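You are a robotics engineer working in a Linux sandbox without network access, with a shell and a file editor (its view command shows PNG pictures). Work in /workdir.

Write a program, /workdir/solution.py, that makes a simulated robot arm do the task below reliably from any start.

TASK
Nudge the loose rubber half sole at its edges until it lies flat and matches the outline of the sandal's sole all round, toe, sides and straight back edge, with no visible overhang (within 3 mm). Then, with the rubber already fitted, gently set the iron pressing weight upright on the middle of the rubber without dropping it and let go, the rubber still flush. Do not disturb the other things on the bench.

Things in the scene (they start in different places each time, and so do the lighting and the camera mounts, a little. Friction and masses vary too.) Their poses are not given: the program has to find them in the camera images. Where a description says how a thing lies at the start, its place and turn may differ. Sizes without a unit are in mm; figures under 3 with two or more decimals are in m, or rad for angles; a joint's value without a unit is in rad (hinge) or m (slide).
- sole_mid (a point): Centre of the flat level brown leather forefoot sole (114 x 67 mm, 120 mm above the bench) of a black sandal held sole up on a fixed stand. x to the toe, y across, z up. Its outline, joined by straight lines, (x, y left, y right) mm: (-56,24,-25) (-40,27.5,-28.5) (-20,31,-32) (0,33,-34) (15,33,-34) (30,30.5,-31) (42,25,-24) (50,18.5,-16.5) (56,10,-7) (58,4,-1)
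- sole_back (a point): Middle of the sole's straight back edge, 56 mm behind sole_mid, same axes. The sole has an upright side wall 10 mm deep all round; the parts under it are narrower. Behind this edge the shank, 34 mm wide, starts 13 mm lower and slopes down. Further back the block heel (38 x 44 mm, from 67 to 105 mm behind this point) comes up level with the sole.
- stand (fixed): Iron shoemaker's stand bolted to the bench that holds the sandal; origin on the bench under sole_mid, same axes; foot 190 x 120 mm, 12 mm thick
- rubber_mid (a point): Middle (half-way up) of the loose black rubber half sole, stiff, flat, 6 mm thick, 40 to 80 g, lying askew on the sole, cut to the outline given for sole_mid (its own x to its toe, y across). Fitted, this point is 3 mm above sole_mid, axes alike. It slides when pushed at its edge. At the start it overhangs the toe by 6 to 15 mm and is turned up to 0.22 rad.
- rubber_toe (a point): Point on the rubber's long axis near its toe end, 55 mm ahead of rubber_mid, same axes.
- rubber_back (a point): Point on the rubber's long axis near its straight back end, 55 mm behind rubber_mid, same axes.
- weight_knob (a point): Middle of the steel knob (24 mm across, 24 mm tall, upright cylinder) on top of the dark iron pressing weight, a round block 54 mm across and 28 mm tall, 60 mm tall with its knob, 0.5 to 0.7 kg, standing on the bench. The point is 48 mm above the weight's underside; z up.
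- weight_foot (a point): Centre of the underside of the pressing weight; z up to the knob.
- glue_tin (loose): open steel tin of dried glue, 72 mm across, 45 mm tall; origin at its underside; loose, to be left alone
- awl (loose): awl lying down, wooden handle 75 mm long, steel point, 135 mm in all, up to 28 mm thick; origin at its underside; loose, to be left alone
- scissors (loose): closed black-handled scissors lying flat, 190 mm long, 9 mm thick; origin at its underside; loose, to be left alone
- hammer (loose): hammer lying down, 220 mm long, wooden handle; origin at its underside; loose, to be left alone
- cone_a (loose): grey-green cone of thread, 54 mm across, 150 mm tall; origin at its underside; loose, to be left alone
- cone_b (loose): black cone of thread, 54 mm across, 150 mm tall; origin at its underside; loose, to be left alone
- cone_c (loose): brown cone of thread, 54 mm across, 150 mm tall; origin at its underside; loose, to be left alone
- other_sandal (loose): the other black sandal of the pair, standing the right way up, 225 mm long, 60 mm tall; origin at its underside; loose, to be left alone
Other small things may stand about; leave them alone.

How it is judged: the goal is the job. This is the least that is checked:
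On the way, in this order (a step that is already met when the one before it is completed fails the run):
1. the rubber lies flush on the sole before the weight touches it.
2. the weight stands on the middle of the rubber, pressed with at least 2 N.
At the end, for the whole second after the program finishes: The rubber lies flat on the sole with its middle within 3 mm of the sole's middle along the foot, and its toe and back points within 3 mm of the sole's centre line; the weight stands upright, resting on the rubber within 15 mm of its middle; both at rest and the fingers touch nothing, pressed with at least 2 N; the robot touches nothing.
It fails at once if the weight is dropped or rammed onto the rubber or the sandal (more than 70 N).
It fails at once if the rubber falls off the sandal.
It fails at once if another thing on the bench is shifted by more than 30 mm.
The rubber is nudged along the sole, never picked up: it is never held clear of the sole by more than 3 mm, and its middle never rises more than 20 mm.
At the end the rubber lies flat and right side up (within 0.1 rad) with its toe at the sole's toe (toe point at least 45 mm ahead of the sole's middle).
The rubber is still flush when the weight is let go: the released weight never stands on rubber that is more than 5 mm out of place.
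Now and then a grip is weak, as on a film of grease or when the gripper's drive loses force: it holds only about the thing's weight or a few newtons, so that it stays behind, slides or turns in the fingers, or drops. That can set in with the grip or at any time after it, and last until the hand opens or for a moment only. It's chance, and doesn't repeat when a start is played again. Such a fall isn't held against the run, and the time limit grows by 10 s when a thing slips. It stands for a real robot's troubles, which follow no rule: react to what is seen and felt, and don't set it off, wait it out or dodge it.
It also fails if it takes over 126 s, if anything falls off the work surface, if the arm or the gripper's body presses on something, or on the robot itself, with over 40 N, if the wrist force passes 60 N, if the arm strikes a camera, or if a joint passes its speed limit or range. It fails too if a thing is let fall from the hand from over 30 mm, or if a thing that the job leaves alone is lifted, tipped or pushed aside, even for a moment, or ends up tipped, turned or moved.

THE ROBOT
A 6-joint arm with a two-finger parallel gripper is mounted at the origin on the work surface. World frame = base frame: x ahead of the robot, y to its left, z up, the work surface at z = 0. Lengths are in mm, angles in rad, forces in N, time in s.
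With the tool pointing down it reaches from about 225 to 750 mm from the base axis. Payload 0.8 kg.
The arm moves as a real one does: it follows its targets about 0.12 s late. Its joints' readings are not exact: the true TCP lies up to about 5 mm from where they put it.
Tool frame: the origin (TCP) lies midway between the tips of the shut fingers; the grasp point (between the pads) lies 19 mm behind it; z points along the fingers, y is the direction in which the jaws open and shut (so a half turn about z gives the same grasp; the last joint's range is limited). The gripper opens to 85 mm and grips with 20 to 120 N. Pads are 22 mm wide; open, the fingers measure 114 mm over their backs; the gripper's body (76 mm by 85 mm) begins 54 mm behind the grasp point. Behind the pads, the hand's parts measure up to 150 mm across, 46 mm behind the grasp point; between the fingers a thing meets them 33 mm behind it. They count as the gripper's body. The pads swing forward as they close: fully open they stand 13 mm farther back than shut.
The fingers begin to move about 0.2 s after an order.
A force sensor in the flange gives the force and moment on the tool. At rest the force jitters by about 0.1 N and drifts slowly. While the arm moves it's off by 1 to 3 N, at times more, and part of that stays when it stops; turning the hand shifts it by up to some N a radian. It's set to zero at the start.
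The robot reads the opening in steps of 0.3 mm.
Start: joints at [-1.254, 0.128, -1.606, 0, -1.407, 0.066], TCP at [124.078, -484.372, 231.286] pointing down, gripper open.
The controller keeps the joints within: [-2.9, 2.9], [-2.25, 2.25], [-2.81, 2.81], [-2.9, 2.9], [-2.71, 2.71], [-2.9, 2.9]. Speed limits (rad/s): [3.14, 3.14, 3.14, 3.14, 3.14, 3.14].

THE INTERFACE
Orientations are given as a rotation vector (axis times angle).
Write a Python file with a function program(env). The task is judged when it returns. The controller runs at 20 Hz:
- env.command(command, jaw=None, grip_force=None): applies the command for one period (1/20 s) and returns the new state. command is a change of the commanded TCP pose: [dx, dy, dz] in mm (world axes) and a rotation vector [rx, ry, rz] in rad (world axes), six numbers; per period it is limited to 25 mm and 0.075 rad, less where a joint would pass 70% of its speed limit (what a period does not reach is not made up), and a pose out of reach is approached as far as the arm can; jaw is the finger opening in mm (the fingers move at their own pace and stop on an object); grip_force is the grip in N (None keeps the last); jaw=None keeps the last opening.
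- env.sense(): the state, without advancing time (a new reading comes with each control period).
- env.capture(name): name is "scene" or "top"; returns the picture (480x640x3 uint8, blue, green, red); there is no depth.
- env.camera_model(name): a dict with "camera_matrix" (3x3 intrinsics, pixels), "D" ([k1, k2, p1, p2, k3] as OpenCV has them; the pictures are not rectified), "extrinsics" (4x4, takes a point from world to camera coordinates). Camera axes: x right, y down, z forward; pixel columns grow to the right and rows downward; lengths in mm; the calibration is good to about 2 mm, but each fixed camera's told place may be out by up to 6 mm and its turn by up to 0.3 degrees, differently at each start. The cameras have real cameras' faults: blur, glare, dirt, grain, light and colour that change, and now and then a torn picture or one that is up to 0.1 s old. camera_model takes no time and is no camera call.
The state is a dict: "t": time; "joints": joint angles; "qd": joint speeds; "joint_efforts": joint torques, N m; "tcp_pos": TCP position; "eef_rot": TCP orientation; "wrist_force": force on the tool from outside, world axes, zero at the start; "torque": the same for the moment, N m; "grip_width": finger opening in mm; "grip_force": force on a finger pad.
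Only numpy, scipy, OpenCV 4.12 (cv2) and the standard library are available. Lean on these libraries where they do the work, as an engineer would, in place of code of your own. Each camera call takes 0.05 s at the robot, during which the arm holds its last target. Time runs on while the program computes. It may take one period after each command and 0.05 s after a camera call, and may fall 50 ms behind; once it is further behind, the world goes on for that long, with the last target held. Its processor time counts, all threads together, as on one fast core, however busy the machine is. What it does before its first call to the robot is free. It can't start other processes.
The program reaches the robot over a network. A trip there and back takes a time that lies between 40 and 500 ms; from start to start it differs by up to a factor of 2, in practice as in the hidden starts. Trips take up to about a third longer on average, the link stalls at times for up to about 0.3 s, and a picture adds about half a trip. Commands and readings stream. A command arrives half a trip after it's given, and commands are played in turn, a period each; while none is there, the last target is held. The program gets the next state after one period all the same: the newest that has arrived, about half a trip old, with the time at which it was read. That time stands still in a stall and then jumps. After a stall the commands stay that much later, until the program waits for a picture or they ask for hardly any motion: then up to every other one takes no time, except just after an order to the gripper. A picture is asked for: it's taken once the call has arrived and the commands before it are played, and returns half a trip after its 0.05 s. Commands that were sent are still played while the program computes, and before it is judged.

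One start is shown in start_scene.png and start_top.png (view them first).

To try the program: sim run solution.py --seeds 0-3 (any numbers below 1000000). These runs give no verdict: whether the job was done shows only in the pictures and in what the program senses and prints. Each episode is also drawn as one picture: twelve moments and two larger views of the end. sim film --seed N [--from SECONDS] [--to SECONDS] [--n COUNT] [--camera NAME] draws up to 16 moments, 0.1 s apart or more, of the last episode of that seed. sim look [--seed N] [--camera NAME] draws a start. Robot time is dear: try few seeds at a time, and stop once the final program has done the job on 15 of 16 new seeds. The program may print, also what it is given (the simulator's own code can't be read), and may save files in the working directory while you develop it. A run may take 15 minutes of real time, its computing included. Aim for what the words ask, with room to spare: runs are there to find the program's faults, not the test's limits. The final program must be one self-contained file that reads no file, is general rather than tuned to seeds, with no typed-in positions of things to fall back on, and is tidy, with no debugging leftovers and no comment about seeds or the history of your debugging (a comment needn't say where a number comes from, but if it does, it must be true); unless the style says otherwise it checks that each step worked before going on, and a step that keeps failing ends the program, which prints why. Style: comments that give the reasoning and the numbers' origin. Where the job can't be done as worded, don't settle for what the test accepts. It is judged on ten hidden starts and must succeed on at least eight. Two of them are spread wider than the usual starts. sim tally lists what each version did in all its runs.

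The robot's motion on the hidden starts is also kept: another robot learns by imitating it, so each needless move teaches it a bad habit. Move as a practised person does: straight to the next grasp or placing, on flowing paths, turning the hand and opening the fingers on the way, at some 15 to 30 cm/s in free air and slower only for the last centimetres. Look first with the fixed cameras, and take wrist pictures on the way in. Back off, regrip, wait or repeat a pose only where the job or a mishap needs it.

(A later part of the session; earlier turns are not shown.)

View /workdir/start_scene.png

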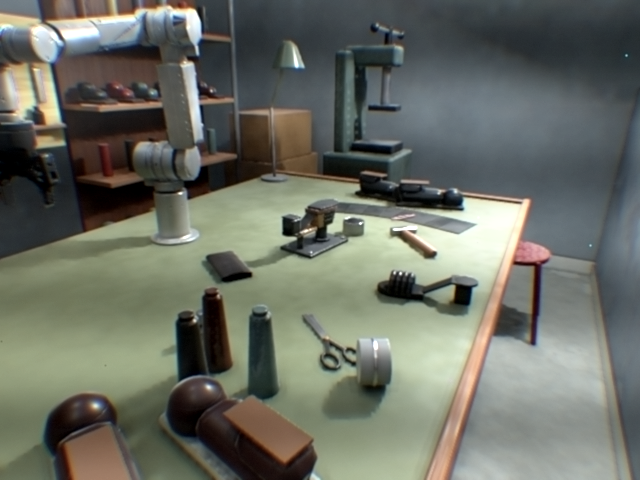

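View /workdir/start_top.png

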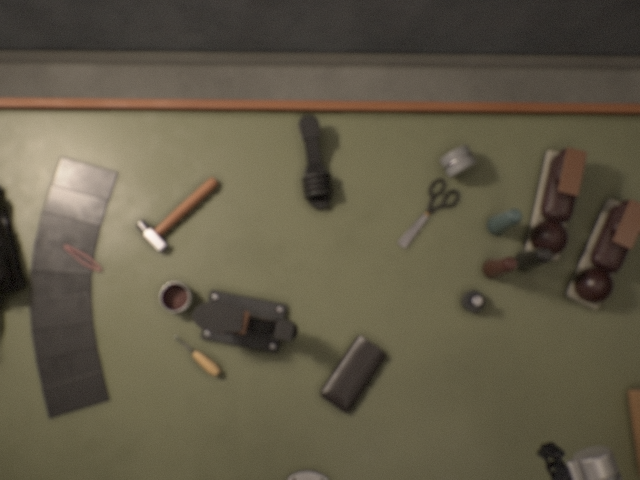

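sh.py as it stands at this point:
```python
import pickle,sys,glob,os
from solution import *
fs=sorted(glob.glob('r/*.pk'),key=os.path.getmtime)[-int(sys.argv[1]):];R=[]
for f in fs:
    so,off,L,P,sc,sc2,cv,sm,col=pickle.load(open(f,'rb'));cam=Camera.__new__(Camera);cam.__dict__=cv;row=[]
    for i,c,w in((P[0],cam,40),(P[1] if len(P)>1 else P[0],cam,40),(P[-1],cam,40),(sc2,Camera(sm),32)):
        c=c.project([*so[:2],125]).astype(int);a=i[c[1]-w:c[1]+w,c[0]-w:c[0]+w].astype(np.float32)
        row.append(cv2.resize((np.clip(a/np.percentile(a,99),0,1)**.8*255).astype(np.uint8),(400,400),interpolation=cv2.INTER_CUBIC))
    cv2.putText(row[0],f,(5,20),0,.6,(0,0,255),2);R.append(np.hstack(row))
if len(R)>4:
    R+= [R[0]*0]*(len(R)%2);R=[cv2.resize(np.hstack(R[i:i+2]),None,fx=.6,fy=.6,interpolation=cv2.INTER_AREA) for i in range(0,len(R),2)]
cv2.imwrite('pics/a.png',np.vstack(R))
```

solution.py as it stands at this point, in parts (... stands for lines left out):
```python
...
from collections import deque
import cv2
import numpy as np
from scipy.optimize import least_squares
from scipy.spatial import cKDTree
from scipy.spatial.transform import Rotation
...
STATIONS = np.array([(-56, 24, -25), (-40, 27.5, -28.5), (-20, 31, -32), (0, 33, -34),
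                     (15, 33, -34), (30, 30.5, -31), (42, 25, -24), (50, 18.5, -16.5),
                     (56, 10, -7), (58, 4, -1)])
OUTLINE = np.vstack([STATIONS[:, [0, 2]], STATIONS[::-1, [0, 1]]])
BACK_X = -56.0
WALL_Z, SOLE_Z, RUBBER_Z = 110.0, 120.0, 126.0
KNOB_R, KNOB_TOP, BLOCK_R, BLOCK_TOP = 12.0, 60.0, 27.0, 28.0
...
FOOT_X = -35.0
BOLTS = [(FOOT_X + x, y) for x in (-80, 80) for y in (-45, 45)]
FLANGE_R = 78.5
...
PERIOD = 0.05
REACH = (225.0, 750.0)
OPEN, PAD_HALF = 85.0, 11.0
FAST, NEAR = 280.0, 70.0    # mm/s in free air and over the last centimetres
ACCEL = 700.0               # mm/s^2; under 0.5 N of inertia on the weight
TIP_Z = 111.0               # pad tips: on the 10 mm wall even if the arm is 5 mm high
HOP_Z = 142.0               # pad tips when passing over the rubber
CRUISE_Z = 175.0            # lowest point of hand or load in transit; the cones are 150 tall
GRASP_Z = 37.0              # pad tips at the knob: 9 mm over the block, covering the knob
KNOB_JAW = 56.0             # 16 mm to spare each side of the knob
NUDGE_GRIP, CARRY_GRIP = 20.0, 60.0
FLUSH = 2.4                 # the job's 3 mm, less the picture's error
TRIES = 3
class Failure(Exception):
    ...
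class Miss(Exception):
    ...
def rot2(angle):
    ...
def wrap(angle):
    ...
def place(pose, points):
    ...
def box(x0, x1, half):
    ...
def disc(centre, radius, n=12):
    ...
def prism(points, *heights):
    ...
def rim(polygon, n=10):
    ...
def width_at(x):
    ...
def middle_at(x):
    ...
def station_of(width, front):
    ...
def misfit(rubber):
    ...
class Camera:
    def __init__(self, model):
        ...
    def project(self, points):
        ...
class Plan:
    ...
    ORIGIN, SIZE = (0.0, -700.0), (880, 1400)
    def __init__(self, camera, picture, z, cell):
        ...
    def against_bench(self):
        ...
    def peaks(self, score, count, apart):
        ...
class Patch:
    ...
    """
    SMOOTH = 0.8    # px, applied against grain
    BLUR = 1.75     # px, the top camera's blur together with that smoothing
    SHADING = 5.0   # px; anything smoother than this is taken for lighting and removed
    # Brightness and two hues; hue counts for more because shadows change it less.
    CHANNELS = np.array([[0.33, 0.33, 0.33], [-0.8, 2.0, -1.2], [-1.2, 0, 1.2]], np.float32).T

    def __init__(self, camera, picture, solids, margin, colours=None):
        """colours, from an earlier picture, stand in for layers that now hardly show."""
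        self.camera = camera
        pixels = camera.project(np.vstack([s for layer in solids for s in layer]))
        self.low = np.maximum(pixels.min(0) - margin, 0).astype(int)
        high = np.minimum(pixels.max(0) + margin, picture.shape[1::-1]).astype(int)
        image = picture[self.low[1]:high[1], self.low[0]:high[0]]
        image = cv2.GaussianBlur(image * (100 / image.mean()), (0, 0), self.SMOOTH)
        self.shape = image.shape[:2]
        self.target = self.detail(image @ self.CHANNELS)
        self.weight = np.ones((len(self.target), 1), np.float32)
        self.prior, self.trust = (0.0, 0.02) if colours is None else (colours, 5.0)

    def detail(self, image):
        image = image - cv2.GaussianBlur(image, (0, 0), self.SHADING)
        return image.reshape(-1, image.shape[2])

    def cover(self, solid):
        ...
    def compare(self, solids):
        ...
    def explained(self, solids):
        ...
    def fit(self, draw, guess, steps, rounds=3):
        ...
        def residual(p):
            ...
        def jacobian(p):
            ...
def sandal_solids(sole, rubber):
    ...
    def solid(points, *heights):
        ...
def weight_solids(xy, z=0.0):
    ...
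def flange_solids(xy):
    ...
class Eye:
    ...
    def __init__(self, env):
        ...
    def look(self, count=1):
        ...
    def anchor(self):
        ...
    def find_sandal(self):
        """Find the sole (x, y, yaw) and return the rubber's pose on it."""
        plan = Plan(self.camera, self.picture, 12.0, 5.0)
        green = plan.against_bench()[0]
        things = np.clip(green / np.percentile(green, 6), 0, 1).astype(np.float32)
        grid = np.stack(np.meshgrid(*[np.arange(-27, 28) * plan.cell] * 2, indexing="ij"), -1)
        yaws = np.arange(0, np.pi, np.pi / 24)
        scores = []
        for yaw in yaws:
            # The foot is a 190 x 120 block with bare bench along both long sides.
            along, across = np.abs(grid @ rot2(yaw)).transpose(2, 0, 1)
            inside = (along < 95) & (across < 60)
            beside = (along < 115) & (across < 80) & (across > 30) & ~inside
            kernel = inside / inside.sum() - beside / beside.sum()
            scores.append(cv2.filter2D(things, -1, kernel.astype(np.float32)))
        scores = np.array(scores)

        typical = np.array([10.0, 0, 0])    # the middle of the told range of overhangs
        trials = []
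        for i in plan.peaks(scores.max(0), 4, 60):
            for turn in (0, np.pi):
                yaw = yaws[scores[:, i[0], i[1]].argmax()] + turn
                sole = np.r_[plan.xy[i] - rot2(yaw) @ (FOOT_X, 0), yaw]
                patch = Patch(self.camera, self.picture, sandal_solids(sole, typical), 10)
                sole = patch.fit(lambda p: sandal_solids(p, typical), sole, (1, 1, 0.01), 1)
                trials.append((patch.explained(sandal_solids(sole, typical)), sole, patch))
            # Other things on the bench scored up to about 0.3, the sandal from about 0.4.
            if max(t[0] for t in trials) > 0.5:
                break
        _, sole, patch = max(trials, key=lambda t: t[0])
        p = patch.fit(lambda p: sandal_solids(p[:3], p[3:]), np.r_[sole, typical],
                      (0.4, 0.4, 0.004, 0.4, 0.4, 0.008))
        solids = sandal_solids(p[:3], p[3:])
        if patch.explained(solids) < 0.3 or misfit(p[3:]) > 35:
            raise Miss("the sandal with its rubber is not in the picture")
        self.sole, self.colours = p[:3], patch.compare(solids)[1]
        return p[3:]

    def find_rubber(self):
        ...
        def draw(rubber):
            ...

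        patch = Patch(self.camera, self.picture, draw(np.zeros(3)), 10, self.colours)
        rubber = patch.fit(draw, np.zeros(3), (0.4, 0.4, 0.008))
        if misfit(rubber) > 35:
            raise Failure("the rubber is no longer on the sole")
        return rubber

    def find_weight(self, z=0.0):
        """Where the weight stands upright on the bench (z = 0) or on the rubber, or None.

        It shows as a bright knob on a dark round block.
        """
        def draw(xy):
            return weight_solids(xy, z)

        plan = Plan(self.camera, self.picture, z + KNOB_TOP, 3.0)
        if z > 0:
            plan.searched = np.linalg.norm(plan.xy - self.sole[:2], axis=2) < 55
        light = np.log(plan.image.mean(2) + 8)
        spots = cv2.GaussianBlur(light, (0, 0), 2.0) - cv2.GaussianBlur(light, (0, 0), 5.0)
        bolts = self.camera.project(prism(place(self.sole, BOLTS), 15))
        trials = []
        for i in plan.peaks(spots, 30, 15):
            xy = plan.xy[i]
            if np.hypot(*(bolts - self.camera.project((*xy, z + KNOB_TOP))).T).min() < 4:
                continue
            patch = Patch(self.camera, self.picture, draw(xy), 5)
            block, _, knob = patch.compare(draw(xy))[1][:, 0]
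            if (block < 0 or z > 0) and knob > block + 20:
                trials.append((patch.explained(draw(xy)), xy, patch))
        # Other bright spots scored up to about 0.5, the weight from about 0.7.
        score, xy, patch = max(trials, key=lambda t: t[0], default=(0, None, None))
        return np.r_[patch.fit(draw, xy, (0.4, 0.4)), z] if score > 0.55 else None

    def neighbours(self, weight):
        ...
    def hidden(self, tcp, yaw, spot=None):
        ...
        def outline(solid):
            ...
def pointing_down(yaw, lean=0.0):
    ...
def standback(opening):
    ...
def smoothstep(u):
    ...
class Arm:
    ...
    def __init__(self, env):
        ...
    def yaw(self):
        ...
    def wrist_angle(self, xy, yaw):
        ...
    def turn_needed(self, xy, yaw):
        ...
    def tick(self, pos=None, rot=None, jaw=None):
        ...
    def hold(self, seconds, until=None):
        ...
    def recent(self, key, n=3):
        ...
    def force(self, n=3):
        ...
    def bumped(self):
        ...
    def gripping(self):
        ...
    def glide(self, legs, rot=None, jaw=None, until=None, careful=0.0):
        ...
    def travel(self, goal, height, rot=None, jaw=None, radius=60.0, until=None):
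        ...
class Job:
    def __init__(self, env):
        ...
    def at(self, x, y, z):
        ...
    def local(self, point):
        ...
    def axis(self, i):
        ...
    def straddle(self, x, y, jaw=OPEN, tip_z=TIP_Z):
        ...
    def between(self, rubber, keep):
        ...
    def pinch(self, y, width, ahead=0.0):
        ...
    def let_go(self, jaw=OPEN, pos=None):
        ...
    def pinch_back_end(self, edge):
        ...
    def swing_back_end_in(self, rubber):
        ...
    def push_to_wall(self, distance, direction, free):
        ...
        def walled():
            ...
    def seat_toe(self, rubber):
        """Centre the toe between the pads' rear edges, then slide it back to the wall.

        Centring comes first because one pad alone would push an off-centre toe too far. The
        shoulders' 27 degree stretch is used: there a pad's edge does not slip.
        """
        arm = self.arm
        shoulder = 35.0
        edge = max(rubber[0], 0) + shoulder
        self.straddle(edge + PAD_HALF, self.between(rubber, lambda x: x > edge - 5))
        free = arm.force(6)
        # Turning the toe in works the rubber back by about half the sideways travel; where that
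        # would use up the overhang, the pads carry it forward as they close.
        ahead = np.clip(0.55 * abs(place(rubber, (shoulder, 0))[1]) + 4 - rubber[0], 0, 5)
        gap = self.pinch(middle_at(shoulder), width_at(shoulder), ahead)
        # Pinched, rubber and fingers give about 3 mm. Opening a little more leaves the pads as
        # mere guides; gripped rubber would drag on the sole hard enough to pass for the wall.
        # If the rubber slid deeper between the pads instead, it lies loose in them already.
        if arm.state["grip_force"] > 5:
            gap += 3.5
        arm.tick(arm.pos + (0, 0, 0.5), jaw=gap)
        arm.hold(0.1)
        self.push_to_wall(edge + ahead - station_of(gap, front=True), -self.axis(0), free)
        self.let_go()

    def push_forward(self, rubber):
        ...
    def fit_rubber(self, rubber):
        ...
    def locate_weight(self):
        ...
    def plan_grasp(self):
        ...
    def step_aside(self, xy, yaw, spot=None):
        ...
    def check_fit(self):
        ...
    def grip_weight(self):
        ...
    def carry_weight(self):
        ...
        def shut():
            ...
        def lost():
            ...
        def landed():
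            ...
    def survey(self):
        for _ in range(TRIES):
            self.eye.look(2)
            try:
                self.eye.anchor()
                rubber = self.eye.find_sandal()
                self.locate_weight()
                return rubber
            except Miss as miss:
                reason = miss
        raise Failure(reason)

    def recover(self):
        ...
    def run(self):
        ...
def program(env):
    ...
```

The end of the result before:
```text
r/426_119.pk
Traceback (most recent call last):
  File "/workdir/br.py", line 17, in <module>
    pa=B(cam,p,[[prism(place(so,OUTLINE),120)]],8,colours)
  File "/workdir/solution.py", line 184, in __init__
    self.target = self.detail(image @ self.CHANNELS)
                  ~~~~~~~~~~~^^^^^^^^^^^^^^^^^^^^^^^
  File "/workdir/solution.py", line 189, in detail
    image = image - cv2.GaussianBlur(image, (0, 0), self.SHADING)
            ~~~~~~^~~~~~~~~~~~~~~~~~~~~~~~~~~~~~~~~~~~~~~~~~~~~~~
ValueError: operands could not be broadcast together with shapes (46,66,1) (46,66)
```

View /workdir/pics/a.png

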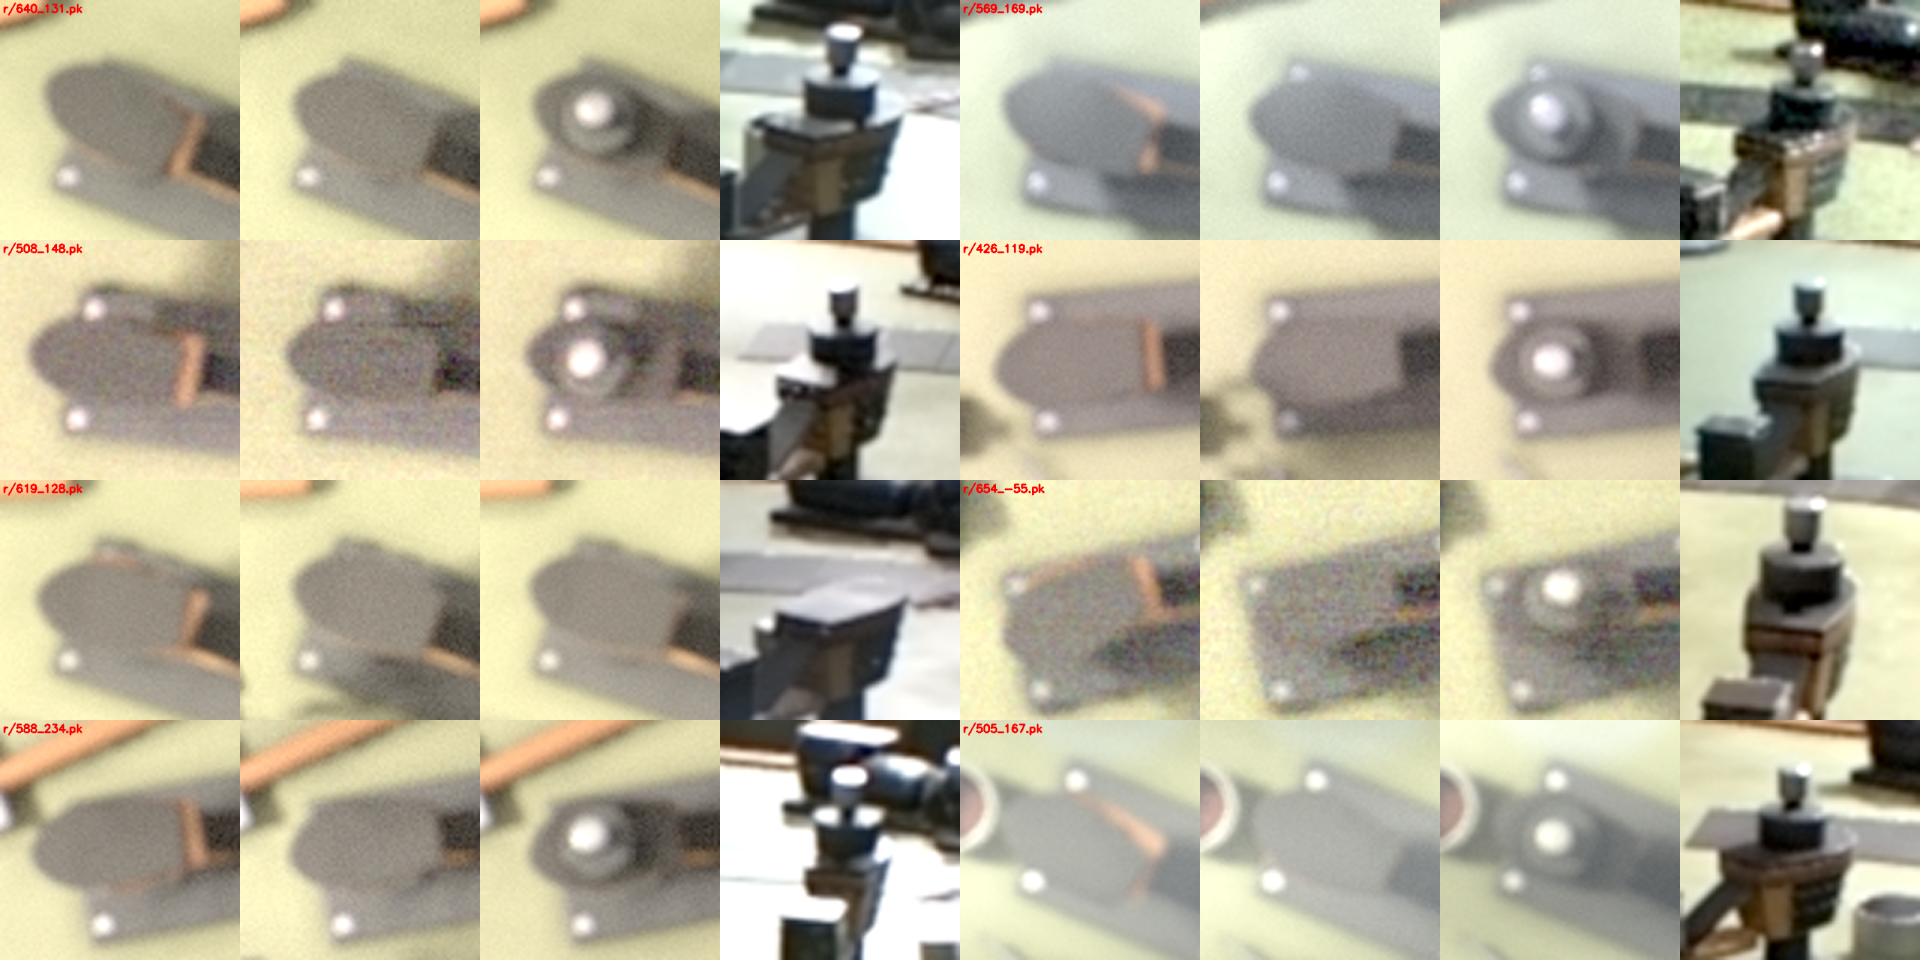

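```bash
cd /workdir; python3 - <<'E'
s=open('solution.py').read()
s=s.replace("""        image = image - cv2.GaussianBlur(image, (0, 0), self.SHADING)
        return image.reshape(-1, image.shape[2])""","""        shading = cv2.GaussianBlur(image, (0, 0), self.SHADING).reshape(image.shape)
        return (image - shading).reshape(-1, image.shape[2])""")
open('solution.py','w').write(s)
E
python3 br.py && echo ok
```

View /workdir/pics/a.png

```text
r/426_119.pk
   col [25.35  9.03  0.    0.   43.17 24.87  1.76] [-0.17 -0.65  0.74]
   0 [8.92 0.7  0.  ] 8.9 cost 9923 1530
   1 [-0.49 -0.02 -0.  ] 0.5 cost 1357 1310
r/505_167.pk
   col [-0.45 -1.82  0.    0.    8.42 19.04  0.02] [-0.07 -0.67  0.74]
   0 [ 3.98  6.66 -0.22] 18.7 cost 15057 605
   1 [ 0.03 -0.76 -0.02] 1.8 cost 322 237
   2 [ 0.16 -0.8  -0.02] 1.9 cost 416 332
   3 [-1.72 -0.91 -0.03] 2.7 cost 694 255
   4 [-1.5  -0.82 -0.03] 2.5 cost 487 164
   5 [-0.53  0.07  0.  ] 0.5 cost 209 197
r/508_148.pk
   col [19.42  7.34  0.    0.   21.12 27.2   1.84] [-0.13 -0.68  0.72]
   0 [12.73 -0.17 -0.06] 12.7 cost 26131 4992
   1 [-0.72  0.65  0.02] 1.7 cost 6704 6512
r/562_94.pk
   col [25.67  7.1   0.    0.   30.33 23.01  0.68] [-0.17 -0.63  0.76]
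   0 [ 9.69 -8.33 -0.13] 15.6 cost 18330 1526
   1 [-0.   -0.01  0.02] 0.8 cost 1015 950
r/569_169.pk
   col [19.64 -1.44  0.    0.   27.24 17.28  0.51] [-0.03 -0.68  0.73]
   0 [ 5.79  0.67 -0.23] 13.5 cost 9794 1273
   1 [0.08 0.12 0.01] 0.6 cost 436 425
r/580_225.pk
   col [23.47  1.11  0.    0.    9.01 10.48  0.57] [-0.02 -0.69  0.72]
   0 [ 9.36 -3.9  -0.09] 9.4 cost 2244 415
   1 [-0.11 -0.17 -0.  ] 0.2 cost 224 222
r/588_234.pk
   col [41.33  8.27  0.    0.   30.12 26.29  1.04] [-0.16 -0.65  0.74]
   0 [11.54 -1.26 -0.04] 11.5 cost 19136 1895
   1 [-0.05  0.41  0.  ] 0.4 cost 927 881
   2 [-0.04  0.29 -0.  ] 0.5 cost 1058 1036
   3 [0.04 0.24 0.  ] 0.4 cost 1150 1136
r/617_-82.pk
   col [18.65  2.93  0.    0.   12.06 22.44  0.32] [-0.06 -0.67  0.74]
   0 [10.06  4.6  -0.18] 14.2 cost 23584 695
   1 [ 1.53 -0.13 -0.02] 1.5 cost 605 365
r/619_128.pk
   col [55.09  5.44  0.    0.   31.89 23.06  1.12] [-0.17 -0.65  0.75]
   0 [8.58 5.28 0.16] 14.0 cost 15326 1722
   1 [0.32 0.15 0.  ] 0.3 cost 830 799
   2 [0.24 0.27 0.  ] 0.3 cost 775 731
   3 [-0.33  0.33  0.  ] 0.3 cost 990 958
   4 [-0.37  0.31  0.  ] 0.4 cost 849 824
   5 [0.57 0.47 0.01] 1.1 cost 1208 1025
   6 [0.84 0.23 0.01] 1.0 cost 1094 905
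r/620_76.pk
   col [31.4   0.97  0.    0.   34.22 25.21  1.02] [-0.17 -0.64  0.75]
   0 [10.31  2.89 -0.25] 16.5 cost 33121 3868
   1 [ 3.52  0.36 -0.03] 3.5 cost 11780 8703
   2 [ 2.53  0.37 -0.03] 2.5 cost 5080 3569
   3 [-0.2  -0.26  0.01] 0.6 cost 5574 5518
r/640_131.pk
   col [31.52  6.46  0.    0.   26.05 25.14  1.13] [-0.19 -0.63  0.75]
   0 [10.03 -1.79 -0.1 ] 10.0 cost 15010 2389
   1 [ 0.29 -0.27 -0.01] 0.6 cost 846 825
r/654_-55.pk
   col [21.87  9.27  0.    0.   12.02 26.72  1.75] [-0.08 -0.69  0.72]
   0 [11.49  6.62  0.16] 15.6 cost 29671 4617
   1 [ 1.14 -1.85 -0.02] 3.2 cost 9610 9338
   2 [-0.16  0.78  0.01] 1.5 cost 4049 3992
ok
```

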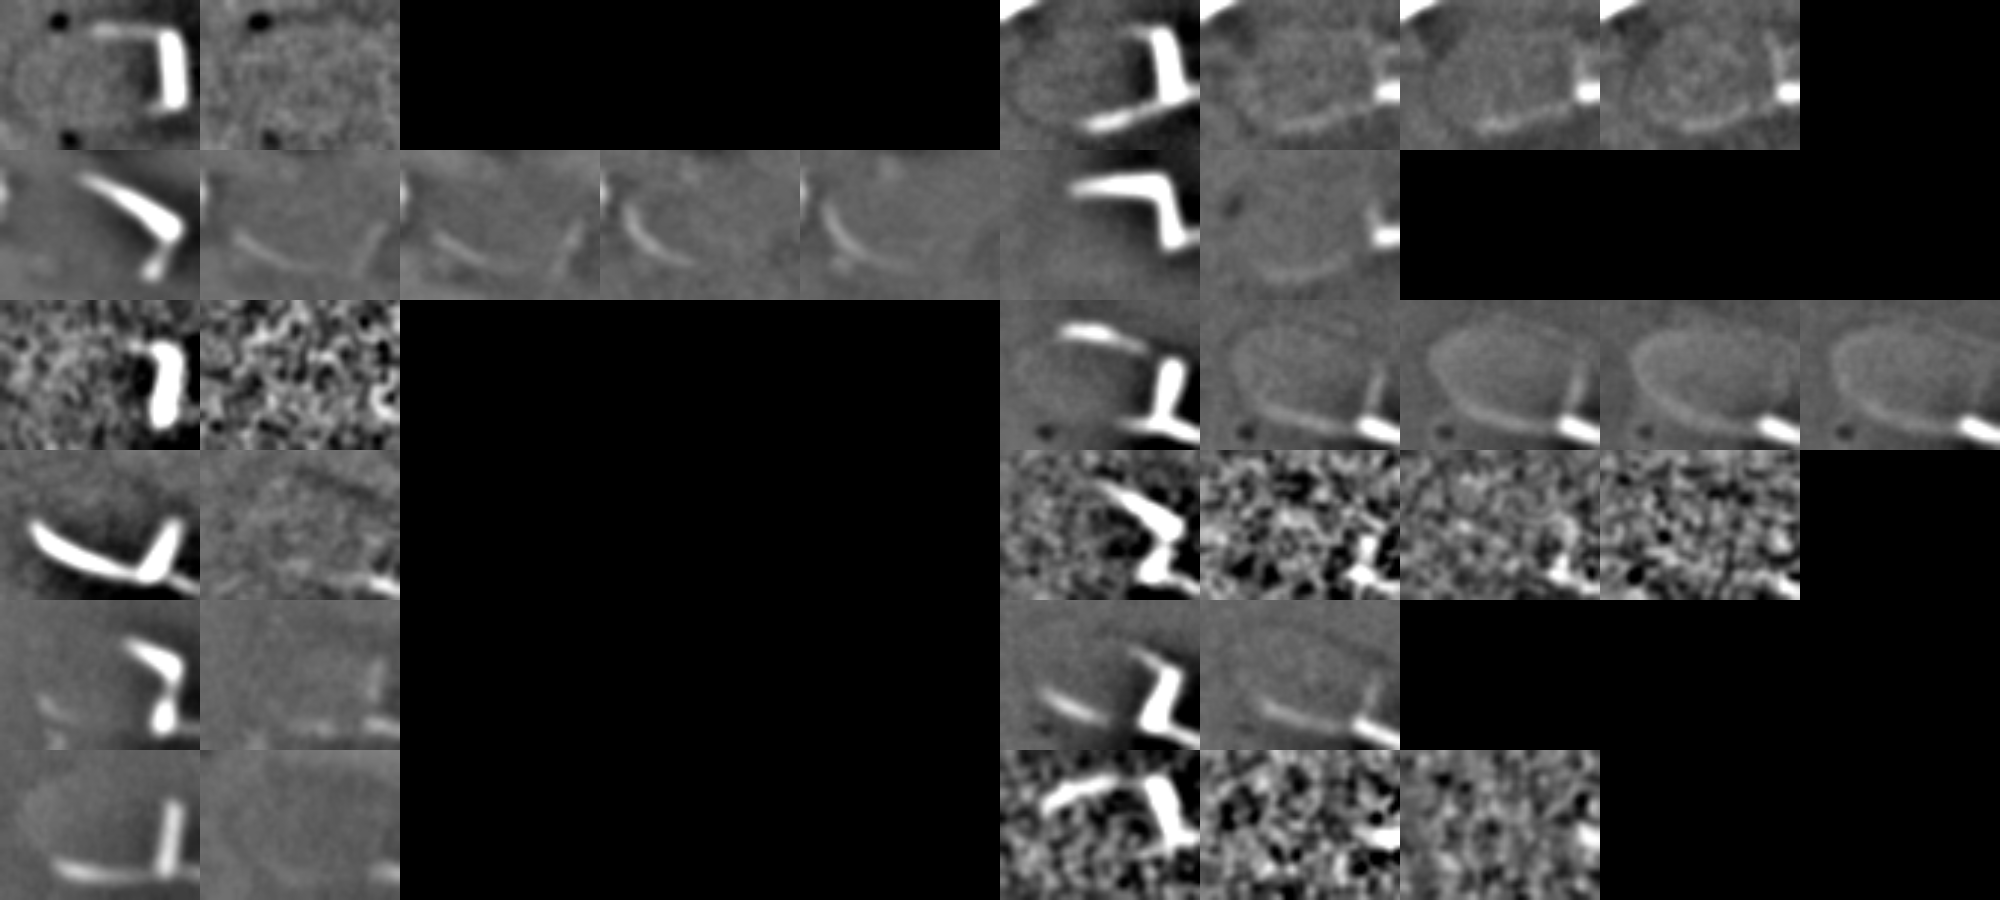

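```bash
cd /workdir; python3 - <<'E'
s=open('solution.py').read()
def rep(a,b):
    global s
    assert a in s,a
    s=s.replace(a,b)
def block(a,b,new):
    global s
    i=s.index(a);j=s.index(b,i);s=s[:i]+new+s[j:]
rep('''    def __init__(self, camera, picture, solids, margin, colours=None):
        """colours, from an earlier picture, stand in for layers that now hardly show."""
''','''    def __init__(self, camera, picture, solids, margin, channels=CHANNELS):
''')
rep("self.detail(image @ self.CHANNELS)","self.detail(image @ channels)")
rep("        self.prior, self.trust = (0.0, 0.02) if colours is None else (colours, 5.0)\n",
"        self.prior, self.trust = 0.0, 0.02      # the colours expected, and how firmly\n")
rep('''        """Find the sole (x, y, yaw) and return the rubber's pose on it."""''','''        """Find the sole's pose (x, y, yaw); returns a first estimate of the rubber's on it."""''')
block("        solids = sandal_solids(p[:3], p[3:])","    def find_weight",'''        if patch.explained(sandal_solids(p[:3], p[3:])) < 0.3:
            raise Miss("the sandal is not in the picture")
        self.sole, self.colours = p[:3], None
        return p[3:]

    def find_rubber(self, guess=(0, 0, 0), doubt=1.5):
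        """The rubber's pose on the sole, from the brown that it leaves bare.

        The black rubber's own outline is easily confused with shadows. So the picture is
        reduced to the one mix of colours in which both the rubber's grey and the bench's green
        vanish, in light and in shade alike. doubt (mm) is how far off the guess is likely to be.
        """
        def colour(points, z):
            col, row = self.camera.project(prism(place(self.sole, points), z)).round().astype(int).T
            return np.median(cv2.blur(self.picture, (3, 3))[row, col], 0)

        def draw(rubber):
            return sandal_solids(self.sole, rubber)[-7:]    # from the stand's arm upwards

        grey = colour(np.vstack([disc((5, 0), r) for r in (5, 10, 15)]), RUBBER_Z)
        brown = np.cross(grey, colour(rim(box(-150, 100, 85)), 0))
        area = prism(place(self.sole, OUTLINE * (1.15, 1.25)), WALL_Z, RUBBER_Z)
        patch = Patch(self.camera, self.picture, [[area]], 6, brown[:, None] / np.linalg.norm(brown))
        patch.weight = patch.cover(area).reshape(-1, 1)
        if self.colours is not None:
            # Once the sole is covered its brown cannot be measured: keep the first picture's.
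            patch.prior, patch.trust = self.colours, np.array([[1, 1, 1, 1, 1, 300, 1]], float).T

        def miss(rubber):
            return (patch.compare(draw(rubber))[0] * patch.weight).ravel().astype(float)

        # Smoothed grain is shared by some 8 pixels, so they count as one against the guess.
        grain = 1.48 * np.median(np.abs(miss(guess))[patch.weight[:, 0] > 0.99]) * np.sqrt(8)
        per_mm = np.array([1, 1, 0.02])     # 0.02 rad moves the rubber's ends by about 1 mm
        # Offset by 10, the relative difference step is a steady 0.4 mm.
        q = least_squares(lambda q: np.r_[miss(guess + (q - 10) * per_mm), (q - 10) * grain / doubt],
                          np.full(3, 10.0), diff_step=0.04, max_nfev=15, ftol=1e-4).x
        rubber = guess + (q - 10) * per_mm
        if misfit(rubber) > 35:
            raise Failure("the rubber is not on the sole")
        if self.colours is None:
            self.colours = patch.compare(draw(rubber))[1]
        return rubber

''')
rep("rubber = self.eye.find_sandal()\n","rubber = self.eye.find_rubber(self.eye.find_sandal(), doubt=4.0)\n")
block("        shoulder = 35.0","        gap = self.pinch",'''        shoulder = 35.0
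        # Turning the toe in works the rubber back by about half the sideways travel. The pads
        # aim for where the shoulders will end up, and carry the rubber forward as they close
        # if it would otherwise use up its overhang.
        overhang = max(rubber[0], 0) - 0.5 * abs(place(rubber, (shoulder, 0))[1])
        ahead = np.clip(3 - overhang, 0, 6)
        edge = overhang + shoulder
        self.straddle(edge + PAD_HALF, self.between(rubber, lambda x: x > edge - 5))
        free = arm.force(6)
''')
open('solution.py','w').write(s)
E
cat > br.py <<'E'
import pickle,glob,time,sys
from solution import *
np.set_printoptions(suppress=True,precision=2,linewidth=200)
for f in sorted(glob.glob('r/*.pk')):
    so,off,L,P,sc,sc2,cv,sm,col=pickle.load(open(f,'rb'));cam=Camera.__new__(Camera);cam.__dict__=cv
    e=Eye.__new__(Eye);e.camera=cam;e.picture=P[0].astype(np.float32);g=e.find_sandal();r=e.find_rubber(g,4.);print(f,g,r,'from0',e.find_rubber(),'onrub',e.find_weight(126))
    for p in P[1:-1]:
        e.picture=p.astype(np.float32);t=time.time();r=e.find_rubber();print('    ',r,round(misfit(r),1),round(time.time()-t,2),e.find_weight(126))
    e.picture=P[-1].astype(np.float32);w=e.find_weight(126);print('     final weight',None if w is None else (w[:2]-so[:2])@rot2(so[2]))
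E
OMP_NUM_THREADS=1 python3 br.py
```

```text
r/426_119.pk [ 8.8   0.54 -0.02] [8.89 0.75 0.01] from0 [8.5  0.71 0.01] onrub None
     [-0.63  0.06 -0.  ] 0.6 0.07 None
     final weight [ 0.91 -0.15]
r/505_167.pk [12.36  6.55 -0.14] [ 3.96  6.7  -0.21] from0 [ 3.76  6.53 -0.16] onrub None
     [ 0.1  -0.77 -0.02] 1.8 0.06 None
     [ 0.09 -0.81 -0.02] 1.9 0.07 None
     [-1.65 -0.9  -0.03] 2.7 0.09 None
     [-1.55 -0.74 -0.03] 2.2 0.08 None
     [-0.51  0.07  0.  ] 0.5 0.07 None
     final weight [-0.11  0.26]
r/508_148.pk [11.9   0.39 -0.05] [12.75 -0.08 -0.07] from0 [11.52  0.25 -0.06] onrub None
     [-0.39  0.39 -0.  ] 0.4 0.08 None
     final weight [3.18 1.74]
r/562_94.pk [ 7.77 -7.49 -0.12] [ 9.64 -8.32 -0.13] from0 [ 7.44 -7.17 -0.08] onrub None
     [-0.1   0.03  0.01] 0.7 0.1 None
     final weight None
r/569_169.pk [ 5.77  0.74 -0.23] [ 5.02  1.01 -0.23] from0 [ 4.7   1.14 -0.21] onrub None
     [-0.27  0.32  0.01] 0.8 0.06 None
     final weight [ 3.62 -0.05]
r/580_225.pk [ 9.78 -3.75 -0.06] [ 9.63 -3.8  -0.08] from0 [ 8.96 -3.58 -0.08] onrub None
     [-0.44  0.09 -0.  ] 0.4 0.09 None
     final weight [2.05 1.72]
r/588_234.pk [10.67 -1.64 -0.04] [11.07 -1.2  -0.04] from0 [10.56 -1.11 -0.04] onrub None
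     [-0.15  0.46 -0.  ] 0.5 0.08 None
     [-0.13  0.44 -0.01] 0.8 0.09 None
     [-0.11  0.52  0.  ] 0.6 0.09 None
     final weight [1.04 1.3 ]
r/617_-82.pk [ 8.73  5.15 -0.15] [10.07  4.63 -0.17] from0 [ 8.58  5.02 -0.12] onrub None
     [ 1.45  0.02 -0.02] 1.5 0.05 None
     final weight [ 3.62 -1.25]
r/619_128.pk [7.65 4.98 0.16] [8.62 5.45 0.16] from0 [7.76 4.75 0.13] onrub None
     [-0.01  0.4  -0.  ] 0.5 0.05 None
     [-0.05  0.49 -0.  ] 0.6 0.08 None
     [-0.43  0.43 -0.  ] 0.5 0.07 None
     [-0.6   0.58 -0.  ] 0.6 0.06 None
     [0.41 0.53 0.01] 0.9 0.07 None
     [0.42 0.49 0.01] 1.0 0.06 None
     final weight None
r/620_76.pk [ 9.57  2.96 -0.2 ] [10.31  3.04 -0.24] from0 [ 7.72  4.52 -0.17] onrub None
     [ 3.01  0.49 -0.03] 3.0 0.06 None
     [ 2.46  0.28 -0.03] 2.5 0.08 None
     [-0.65  0.11  0.01] 0.8 0.05 None
     final weight None
r/640_131.pk [ 9.01 -2.69 -0.13] [10.01 -1.62 -0.11] from0 [ 9.43 -1.38 -0.1 ] onrub None
     [ 0.02 -0.08 -0.01] 0.5 0.06 None
     final weight [-0.75  1.33]
r/654_-55.pk [10.34  6.36  0.18] [11.13  6.43  0.16] from0 [8.7  5.02 0.1 ] onrub None
     [ 0.59 -1.02 -0.02] 1.9 0.08 None
     [-0.04  0.89  0.01] 1.6 0.07 None
     final weight [1.52 0.98]
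```

```bash
cd /workdir; python3 - <<'E'
import pickle,glob
src=open('solution.py').read().replace("            if (block < 0 or z","            S.append((round(patch.explained(draw(xy)),2),int(knob-block),int(block)))\n            if (block < 0 or z")
S=[];exec(src)
for f in sorted(glob.glob('r/*.pk')):
    so,off,L,P,sc,sc2,cv,sm,col=pickle.load(open(f,'rb'));cam=Camera.__new__(Camera);cam.__dict__=cv
    e=Eye.__new__(Eye);e.camera=cam;e.sole=so;o=[]
    for p,z in((P[1],126),(P[-1],126),(P[0],0)):
        S.clear();e.picture=p.astype(np.float32);e.find_weight(z);o.append(sorted(S)[::-1][:2])
    print(f,*o,sep=' | ')
E
cat solution.py tail.py > dev.py; sim run dev.py --seeds 12-19 | cut -c1-120 | grep -v -e drawn -e swing_ -e printed; python3 sh.py 8
```

View /workdir/pics/a.png

```text
r/426_119.pk | [(0.22, 39, -4), (0.09, 19, -4)] | [(0.61, 114, 17), (0.1, 15, -10)] | [(0.75, 93, -29), (0.31, 45, -33)]
r/505_167.pk | [(0.18, 7, -6), (0.13, 14, 3)] | [(0.68, 95, 5), (0.08, 14, -4)] | [(0.89, 76, -18), (0.45, 29, -1)]
r/508_148.pk | [(0.14, 34, -19), (0.11, 9, -14)] | [(0.59, 131, 10), (0.12, 21, -17)] | [(0.79, 99, -33), (0.37, 28, 0)]
r/562_94.pk | [(0.14, 21, 1), (0.11, 15, 0)] | [(0.5, 109, 22), (0.12, 22, -7)] | [(0.81, 128, -35), (0.43, 88, -24)]
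r/569_169.pk | [(0.17, 19, -18), (0.14, 12, -3)] | [(0.55, 77, 12), (0.18, 27, -18)] | [(0.77, 56, -31), (0.39, 41, -2)]
r/580_225.pk | [(0.15, 15, 3), (0.11, 22, 1)] | [(0.63, 96, 6), (0.08, 18, -2)] | [(0.8, 133, -30), (0.46, 30, -1)]
r/588_234.pk | [(0.15, 39, 12), (0.13, 15, 5)] | [(0.56, 133, 12), (0.1, 41, 8)] | [(0.76, 118, -30), (0.45, 35, 0)]
r/617_-82.pk | [(0.16, 17, -9), (0.09, 16, 2)] | [(0.69, 107, 5), (0.06, 20, 0)] | [(0.74, 73, -27), (0.42, 35, 0)]
r/619_128.pk | [(0.16, 16, 2), (0.14, 18, -4)] | [(0.2, 17, 2), (0.12, 4, -9)] | [(0.73, 95, -33), (0.34, 19, 6)]
r/620_76.pk | [(0.14, 19, -5), (0.1, 13, 1)] | [(0.47, 97, 18), (0.15, 22, -12)] | [(0.77, 124, -30), (0.33, 67, -11)]
r/640_131.pk | [(0.18, 18, 2), (0.17, 8, -15)] | [(0.59, 121, 9), (0.18, 11, -17)] | [(0.87, 98, -33), (0.36, 81, -24)]
r/654_-55.pk | [(0.09, 13, -3), (0.08, 12, -2)] | [(0.57, 102, 9), (0.05, 14, -4)] | [(0.84, 98, -29), (0.34, 61, -36)]
seed 12: ran (35.69 s, 1.34 s of it while the program computed)
  peaks (forces smoothed over 0.04 s; joint_speed as a share of its limit): {'wrist_N': 16.76, 'joint_speed': 0.31}
      0.0 find_sandal [ 8.03 -1.98 -0.19] 
      0.0 find_rubber [ 9.2  -1.65 -0.14] 
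      0.0 find_weight [ 561.76 -209.72    0.  ] 
      7.2 pinch 56.724000000000004 off [0. 0.] tcp [-44.06  -2.53] F [ 5.54 -0.29 -0.71]
     10.2 pinch 50.112 off [ 1.61 -2.03] tcp [52.71 -0.46] F [-0.01  0.3   5.  ]
     11.9 push_to_wall  off [ 1.61 -2.03] tcp [46.01  0.1 ] F [1.67 7.74 0.72]
     14.3 pinch 56.376000000000005 off [ 1.61 -2.03] tcp [-47.34  -0.55] F [-1.49  1.02 -0.11]
     14.6 plan_grasp [-1.85  0.  ] off [ 1.61 -2.07] tcp [-47.34  -0.51] F [-1.99  0.55 -0.62]
     17.4 find_rubber [-0.49 -0.06  0.  ] 
    Trying again: the weight slipped out of the fingers.
     19.3 step_aside [ 512.02 -314.78  179.71] off [ 1.61 -2.07] tcp [-413.55  -87.94] F [-0.59  1.17 -0.13]
     20.1 find_weight  
     20.1 find_weight [ 560.63 -209.49    0.  ] 
     20.1 find_rubber [-0.61 -0.04 -0.  ] 
     20.1 plan_grasp [-1.85  0.  ] off [ 1.61 -2.07] tcp [-472.19  -76.65] F [-0.62  1.81  0.81]
     22.8 find_rubber [-0.77  0.06  0.01] 
     29.8 carry_weight  off [ 1.61 -2.07] tcp [-0.53  0.39] F [-1.01  0.64 -0.96]
    DONE 29.8083
    sole [592.67 211.34   1.29] ring [ 2.57  7.37 -0.  ] offw [2.44 0.97]
    r/592_211.pk
seed 13: ran (30.38 s, 1.14 s of it while the program computed)
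  peaks (forces smoothed over 0.04 s; joint_speed as a share of its limit): {'wrist_N': 23.85, 'joint_speed': 0.3}
      0.0 find_sandal [ 7.01  7.77 -0.23] 
      0.0 find_rubber [ 6.21  7.12 -0.28] 
      0.0 find_weight [ 450.69 -227.41    0.  ] 
      6.7 pinch 58.464 off [0. 0.] tcp [-42.26  -2.18] F [3.05 0.94 4.11]
      9.7 pinch 50.46 off [-0.93 -1.68] tcp [56.4  -0.33] F [ 0.13 -0.05  3.64]
     11.6 push_to_wall  off [-0.93 -1.68] tcp [45.03  0.07] F [ 2.59  8.14 -2.58]
     14.0 pinch 56.724000000000004 off [-0.93 -1.68] tcp [-47.4  -0.5] F [-0.76  0.91  1.88]
     14.2 plan_grasp [-1.79  0.  ] off [-0.93 -1.69] tcp [-47.39  -0.51] F [-0.57  0.76 -0.61]
     17.1 find_rubber [-0.63 -0.09 -0.01] 
     24.5 carry_weight  off [-0.93 -1.69] tcp [-0.32  0.26] F [ 0.86  0.87 -0.42]
    DONE 24.5333
    sole [576.73 161.43   1.36] ring [ 5.21  4.3  -0.  ] offw [ 1.45 -1.26]
    r/576_161.pk
seed 14: ran (27.68 s, 1.12 s of it while the program computed)
  peaks (forces smoothed over 0.04 s; joint_speed as a share of its limit): {'wrist_N': 23.74, 'joint_speed': 0.24}
      0.0 find_sandal [9.96 1.23 0.07] 
      0.0 find_rubber [10.67  0.89  0.05] 
      0.0 find_weight [ 574.82 -234.56    0.  ] 
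      6.1 pinch 57.768 off [0. 0.] tcp [-45.18   1.36] F [-5.77 -1.3   4.83]
      9.1 pinch 51.504 off [-1.67  1.86] tcp [55.11  0.16] F [-1.69 -0.2   3.43]
     10.9 push_to_wall  off [-1.67  1.86] tcp [43.91 -0.35] F [-0.22  7.6  -0.05]
     13.3 pinch 56.724000000000004 off [-1.67  1.86] tcp [-47.38  -0.41] F [-0.51  0.23 -1.14]
     13.5 plan_grasp [-1.47  0.  ] off [-1.67  1.96] tcp [-47.39  -0.51] F [-1.34  0.16 -0.84]
     15.7 find_rubber [-0.45 -0.24 -0.01] 
     22.1 carry_weight  off [-1.67  1.96] tcp [-0.14  0.13] F [ 0.07  0.22 -0.32]
    DONE 22.15
    sole [509.84 -18.71   1.84] ring [-3.38  4.01  0.  ] offw [-1.43 -2.14]
    r/509_-18.pk
seed 15: ran (28.41 s, 1.14 s of it while the program computed)
  peaks (forces smoothed over 0.04 s; joint_speed as a share of its limit): {'wrist_N': 21.97, 'joint_speed': 0.31}
      0.0 find_sandal [ 8.98 -0.5  -0.17] 
      0.0 find_rubber [ 9.55  0.05 -0.16] 
      0.0 find_weight [ 461.07 -256.12    0.  ] 
      6.2 pinch 58.116 off [0. 0.] tcp [-43.15  -0.38] F [-1.61  0.54  2.57]
      9.6 pinch 50.808 off [-0.84  0.12] tcp [54.46 -0.71] F [ 0.93 -1.39  7.53]
     11.3 push_to_wall  off [-0.84  0.12] tcp [45.36 -0.37] F [0.57 7.81 4.12]
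     13.8 pinch 56.376000000000005 off [-0.84  0.12] tcp [-47.62  -0.45] F [-2.6  -2.87  1.12]
     14.0 plan_grasp [-1.71  0.  ] off [-0.84  0.16] tcp [-48.12  -0.53] F [-3.11 -3.65  0.06]
     16.3 find_rubber [-0.1  -0.05  0.01] 
     22.8 carry_weight  off [-0.84  0.16] tcp [-0.29  0.42] F [ 0.22 -0.29 -0.14]
    DONE 22.7583
    sole [469.59  -6.77   1.43] ring [-1.82  4.78 -0.  ] offw [-0.28 -0.81]
    r/469_-6.pk
seed 16: ran (27.78 s, 1.12 s of it while the program computed)
  peaks (forces smoothed over 0.04 s; joint_speed as a share of its limit): {'wrist_N': 17.16, 'joint_speed': 0.28}
      0.0 find_sandal [ 9.84 -5.72  0.14] 
      0.0 find_rubber [11.88 -6.42  0.18] 
      0.0 find_weight [ 500.94 -230.86    0.  ] 
      6.2 pinch 59.16 off [0. 0.] tcp [-40.05  -1.84] F [ 3.86 -0.77  1.37]
      9.2 pinch 50.112 off [-0.75 -1.34] tcp [60.91 -0.37] F [-2.13 -0.71  3.88]
     11.2 push_to_wall  off [-0.75 -1.34] tcp [45.8  -0.07] F [ 0.43  6.9  -1.01]
     13.6 pinch 56.376000000000005 off [-0.75 -1.34] tcp [-47.37  -0.51] F [-1.36 -0.48  1.63]
     13.8 plan_grasp [-1.71  0.  ] off [-0.75 -1.35] tcp [-47.36  -0.52] F [-2.57 -0.73  1.48]
     16.1 find_rubber [-0.27  0.3   0.01] 
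     22.5 carry_weight  off [-0.75 -1.35] tcp [-0.26  0.32] F [-1.97 -0.41 -0.69]
    DONE 22.5
    sole [585.63  31.33   1.43] ring [-2.22 -4.27  0.  ] offw [ 1.23 -0.93]
    r/585_31.pk
seed 17: ran (29.48 s, 1.18 s of it while the program computed)
  peaks (forces smoothed over 0.04 s; joint_speed as a share of its limit): {'wrist_N': 22.49, 'joint_speed': 0.29}
      0.0 find_sandal [10.97 -5.9   0.07] 
      0.0 find_rubber [11.56 -5.62  0.07] 
      0.0 find_weight [ 456.92 -201.13    0.  ] 
      6.7 pinch 58.116 off [0. 0.] tcp [-43.83  -0.77] F [1.74 0.14 3.54]
      9.8 pinch 50.46 off [-1.39 -0.27] tcp [57.85 -0.37] F [ 0.74 -0.36  4.92]
     11.9 push_to_wall  off [-1.39 -0.27] tcp [45.5  -0.09] F [3.09 7.09 1.14]
     14.3 pinch 56.376000000000005 off [-1.39 -0.27] tcp [-47.39  -0.48] F [-0.23 -0.02  0.87]
     14.5 plan_grasp [-1.77  0.  ] off [-1.39 -0.25] tcp [-47.39  -0.51] F [-0.79 -0.05  0.22]
     16.7 find_rubber [ 0.35  0.33 -0.  ] 
     23.4 carry_weight  off [-1.39 -0.25] tcp [-0.27  0.39] F [ 0.92  0.34 -0.1 ]
    DONE 23.4167
    sole [585.95  19.41   1.37] ring [-7.93  7.54 -0.  ] offw [-0.03 -1.41]
    r/585_19.pk
seed 18: ran (29.35 s, 1.24 s of it while the program computed)
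  peaks (forces smoothed over 0.04 s; joint_speed as a share of its limit): {'wrist_N': 20.66, 'joint_speed': 0.21}
      0.0 find_sandal [ 5.96 -6.46 -0.06] 
      0.0 find_rubber [ 8.04 -7.64 -0.08] 
      0.0 find_weight [545.79 186.41   0.  ] 
      7.1 pinch 56.724000000000004 off [0. 0.] tcp [-47.22  -2.7 ] F [ 7.36  2.23 -3.16]
     10.2 pinch 52.547999999999995 off [-0.92 -2.2 ] tcp [49.79 -0.49] F [ 0.9  -1.4   5.64]
     12.0 push_to_wall  off [-0.92 -2.2 ] tcp [43.55 -0.05] F [-0.76  6.23  2.57]
     14.4 pinch 56.724000000000004 off [-0.92 -2.2 ] tcp [-47.3   -0.57] F [-0.14 -0.46  2.2 ]
     14.6 plan_grasp [-1.41  0.  ] off [-0.92 -2.27] tcp [-48.56  -0.5 ] F [ 1.06 -4.82  0.17]
     16.8 find_rubber [0.26 0.29 0.02] 
     23.1 carry_weight  off [-0.92 -2.27] tcp [-0.36  0.41] F [ 0.47  0.02 -0.84]
    DONE 23.1167
    sole [627.46  52.97   1.73] ring [ 2.85  5.54 -0.  ] offw [ 2.39 -0.54]
    r/627_52.pk
seed 19: ran (28.92 s, 0.98 s of it while the program computed)
  peaks (forces smoothed over 0.04 s; joint_speed as a share of its limit): {'wrist_N': 23.15, 'joint_speed': 0.3}
      0.0 find_sandal [6.48 5.48 0.02] 
      0.0 find_rubber [8.56 6.56 0.01] 
      0.0 find_weight [ 580.41 -284.74    0.  ] 
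      6.3 pinch 56.724000000000004 off [0. 0.] tcp [-48.19  -2.46] F [ 6.41 -0.51 -2.96]
      9.4 pinch 50.46 off [-1.69 -1.96] tcp [52.33  0.14] F [-3.96 -0.29  7.12]
     11.1 push_to_wall  off [-1.69 -1.96] tcp [45.   -0.34] F [ 2.1   6.92 -1.5 ]
     13.4 pinch 56.724000000000004 off [-1.69 -1.96] tcp [-47.4   -0.56] F [-1.03  0.24  0.82]
     13.7 plan_grasp [-1.64  0.  ] off [-1.69 -2.01] tcp [-47.41  -0.51] F [-0.87  0.39 -0.06]
     16.4 find_rubber [-0.29  0.12 -0.  ] 
     23.4 carry_weight  off [-1.69 -2.01] tcp [-0.37  0.47] F [ 0.7   0.67 -0.96]
    DONE 23.4167
    sole [474.49  79.39   1.5 ] ring [4.64 5.89 0.  ] offw [ 1.89 -1.83]
    r/474_79.pk
8 run
```

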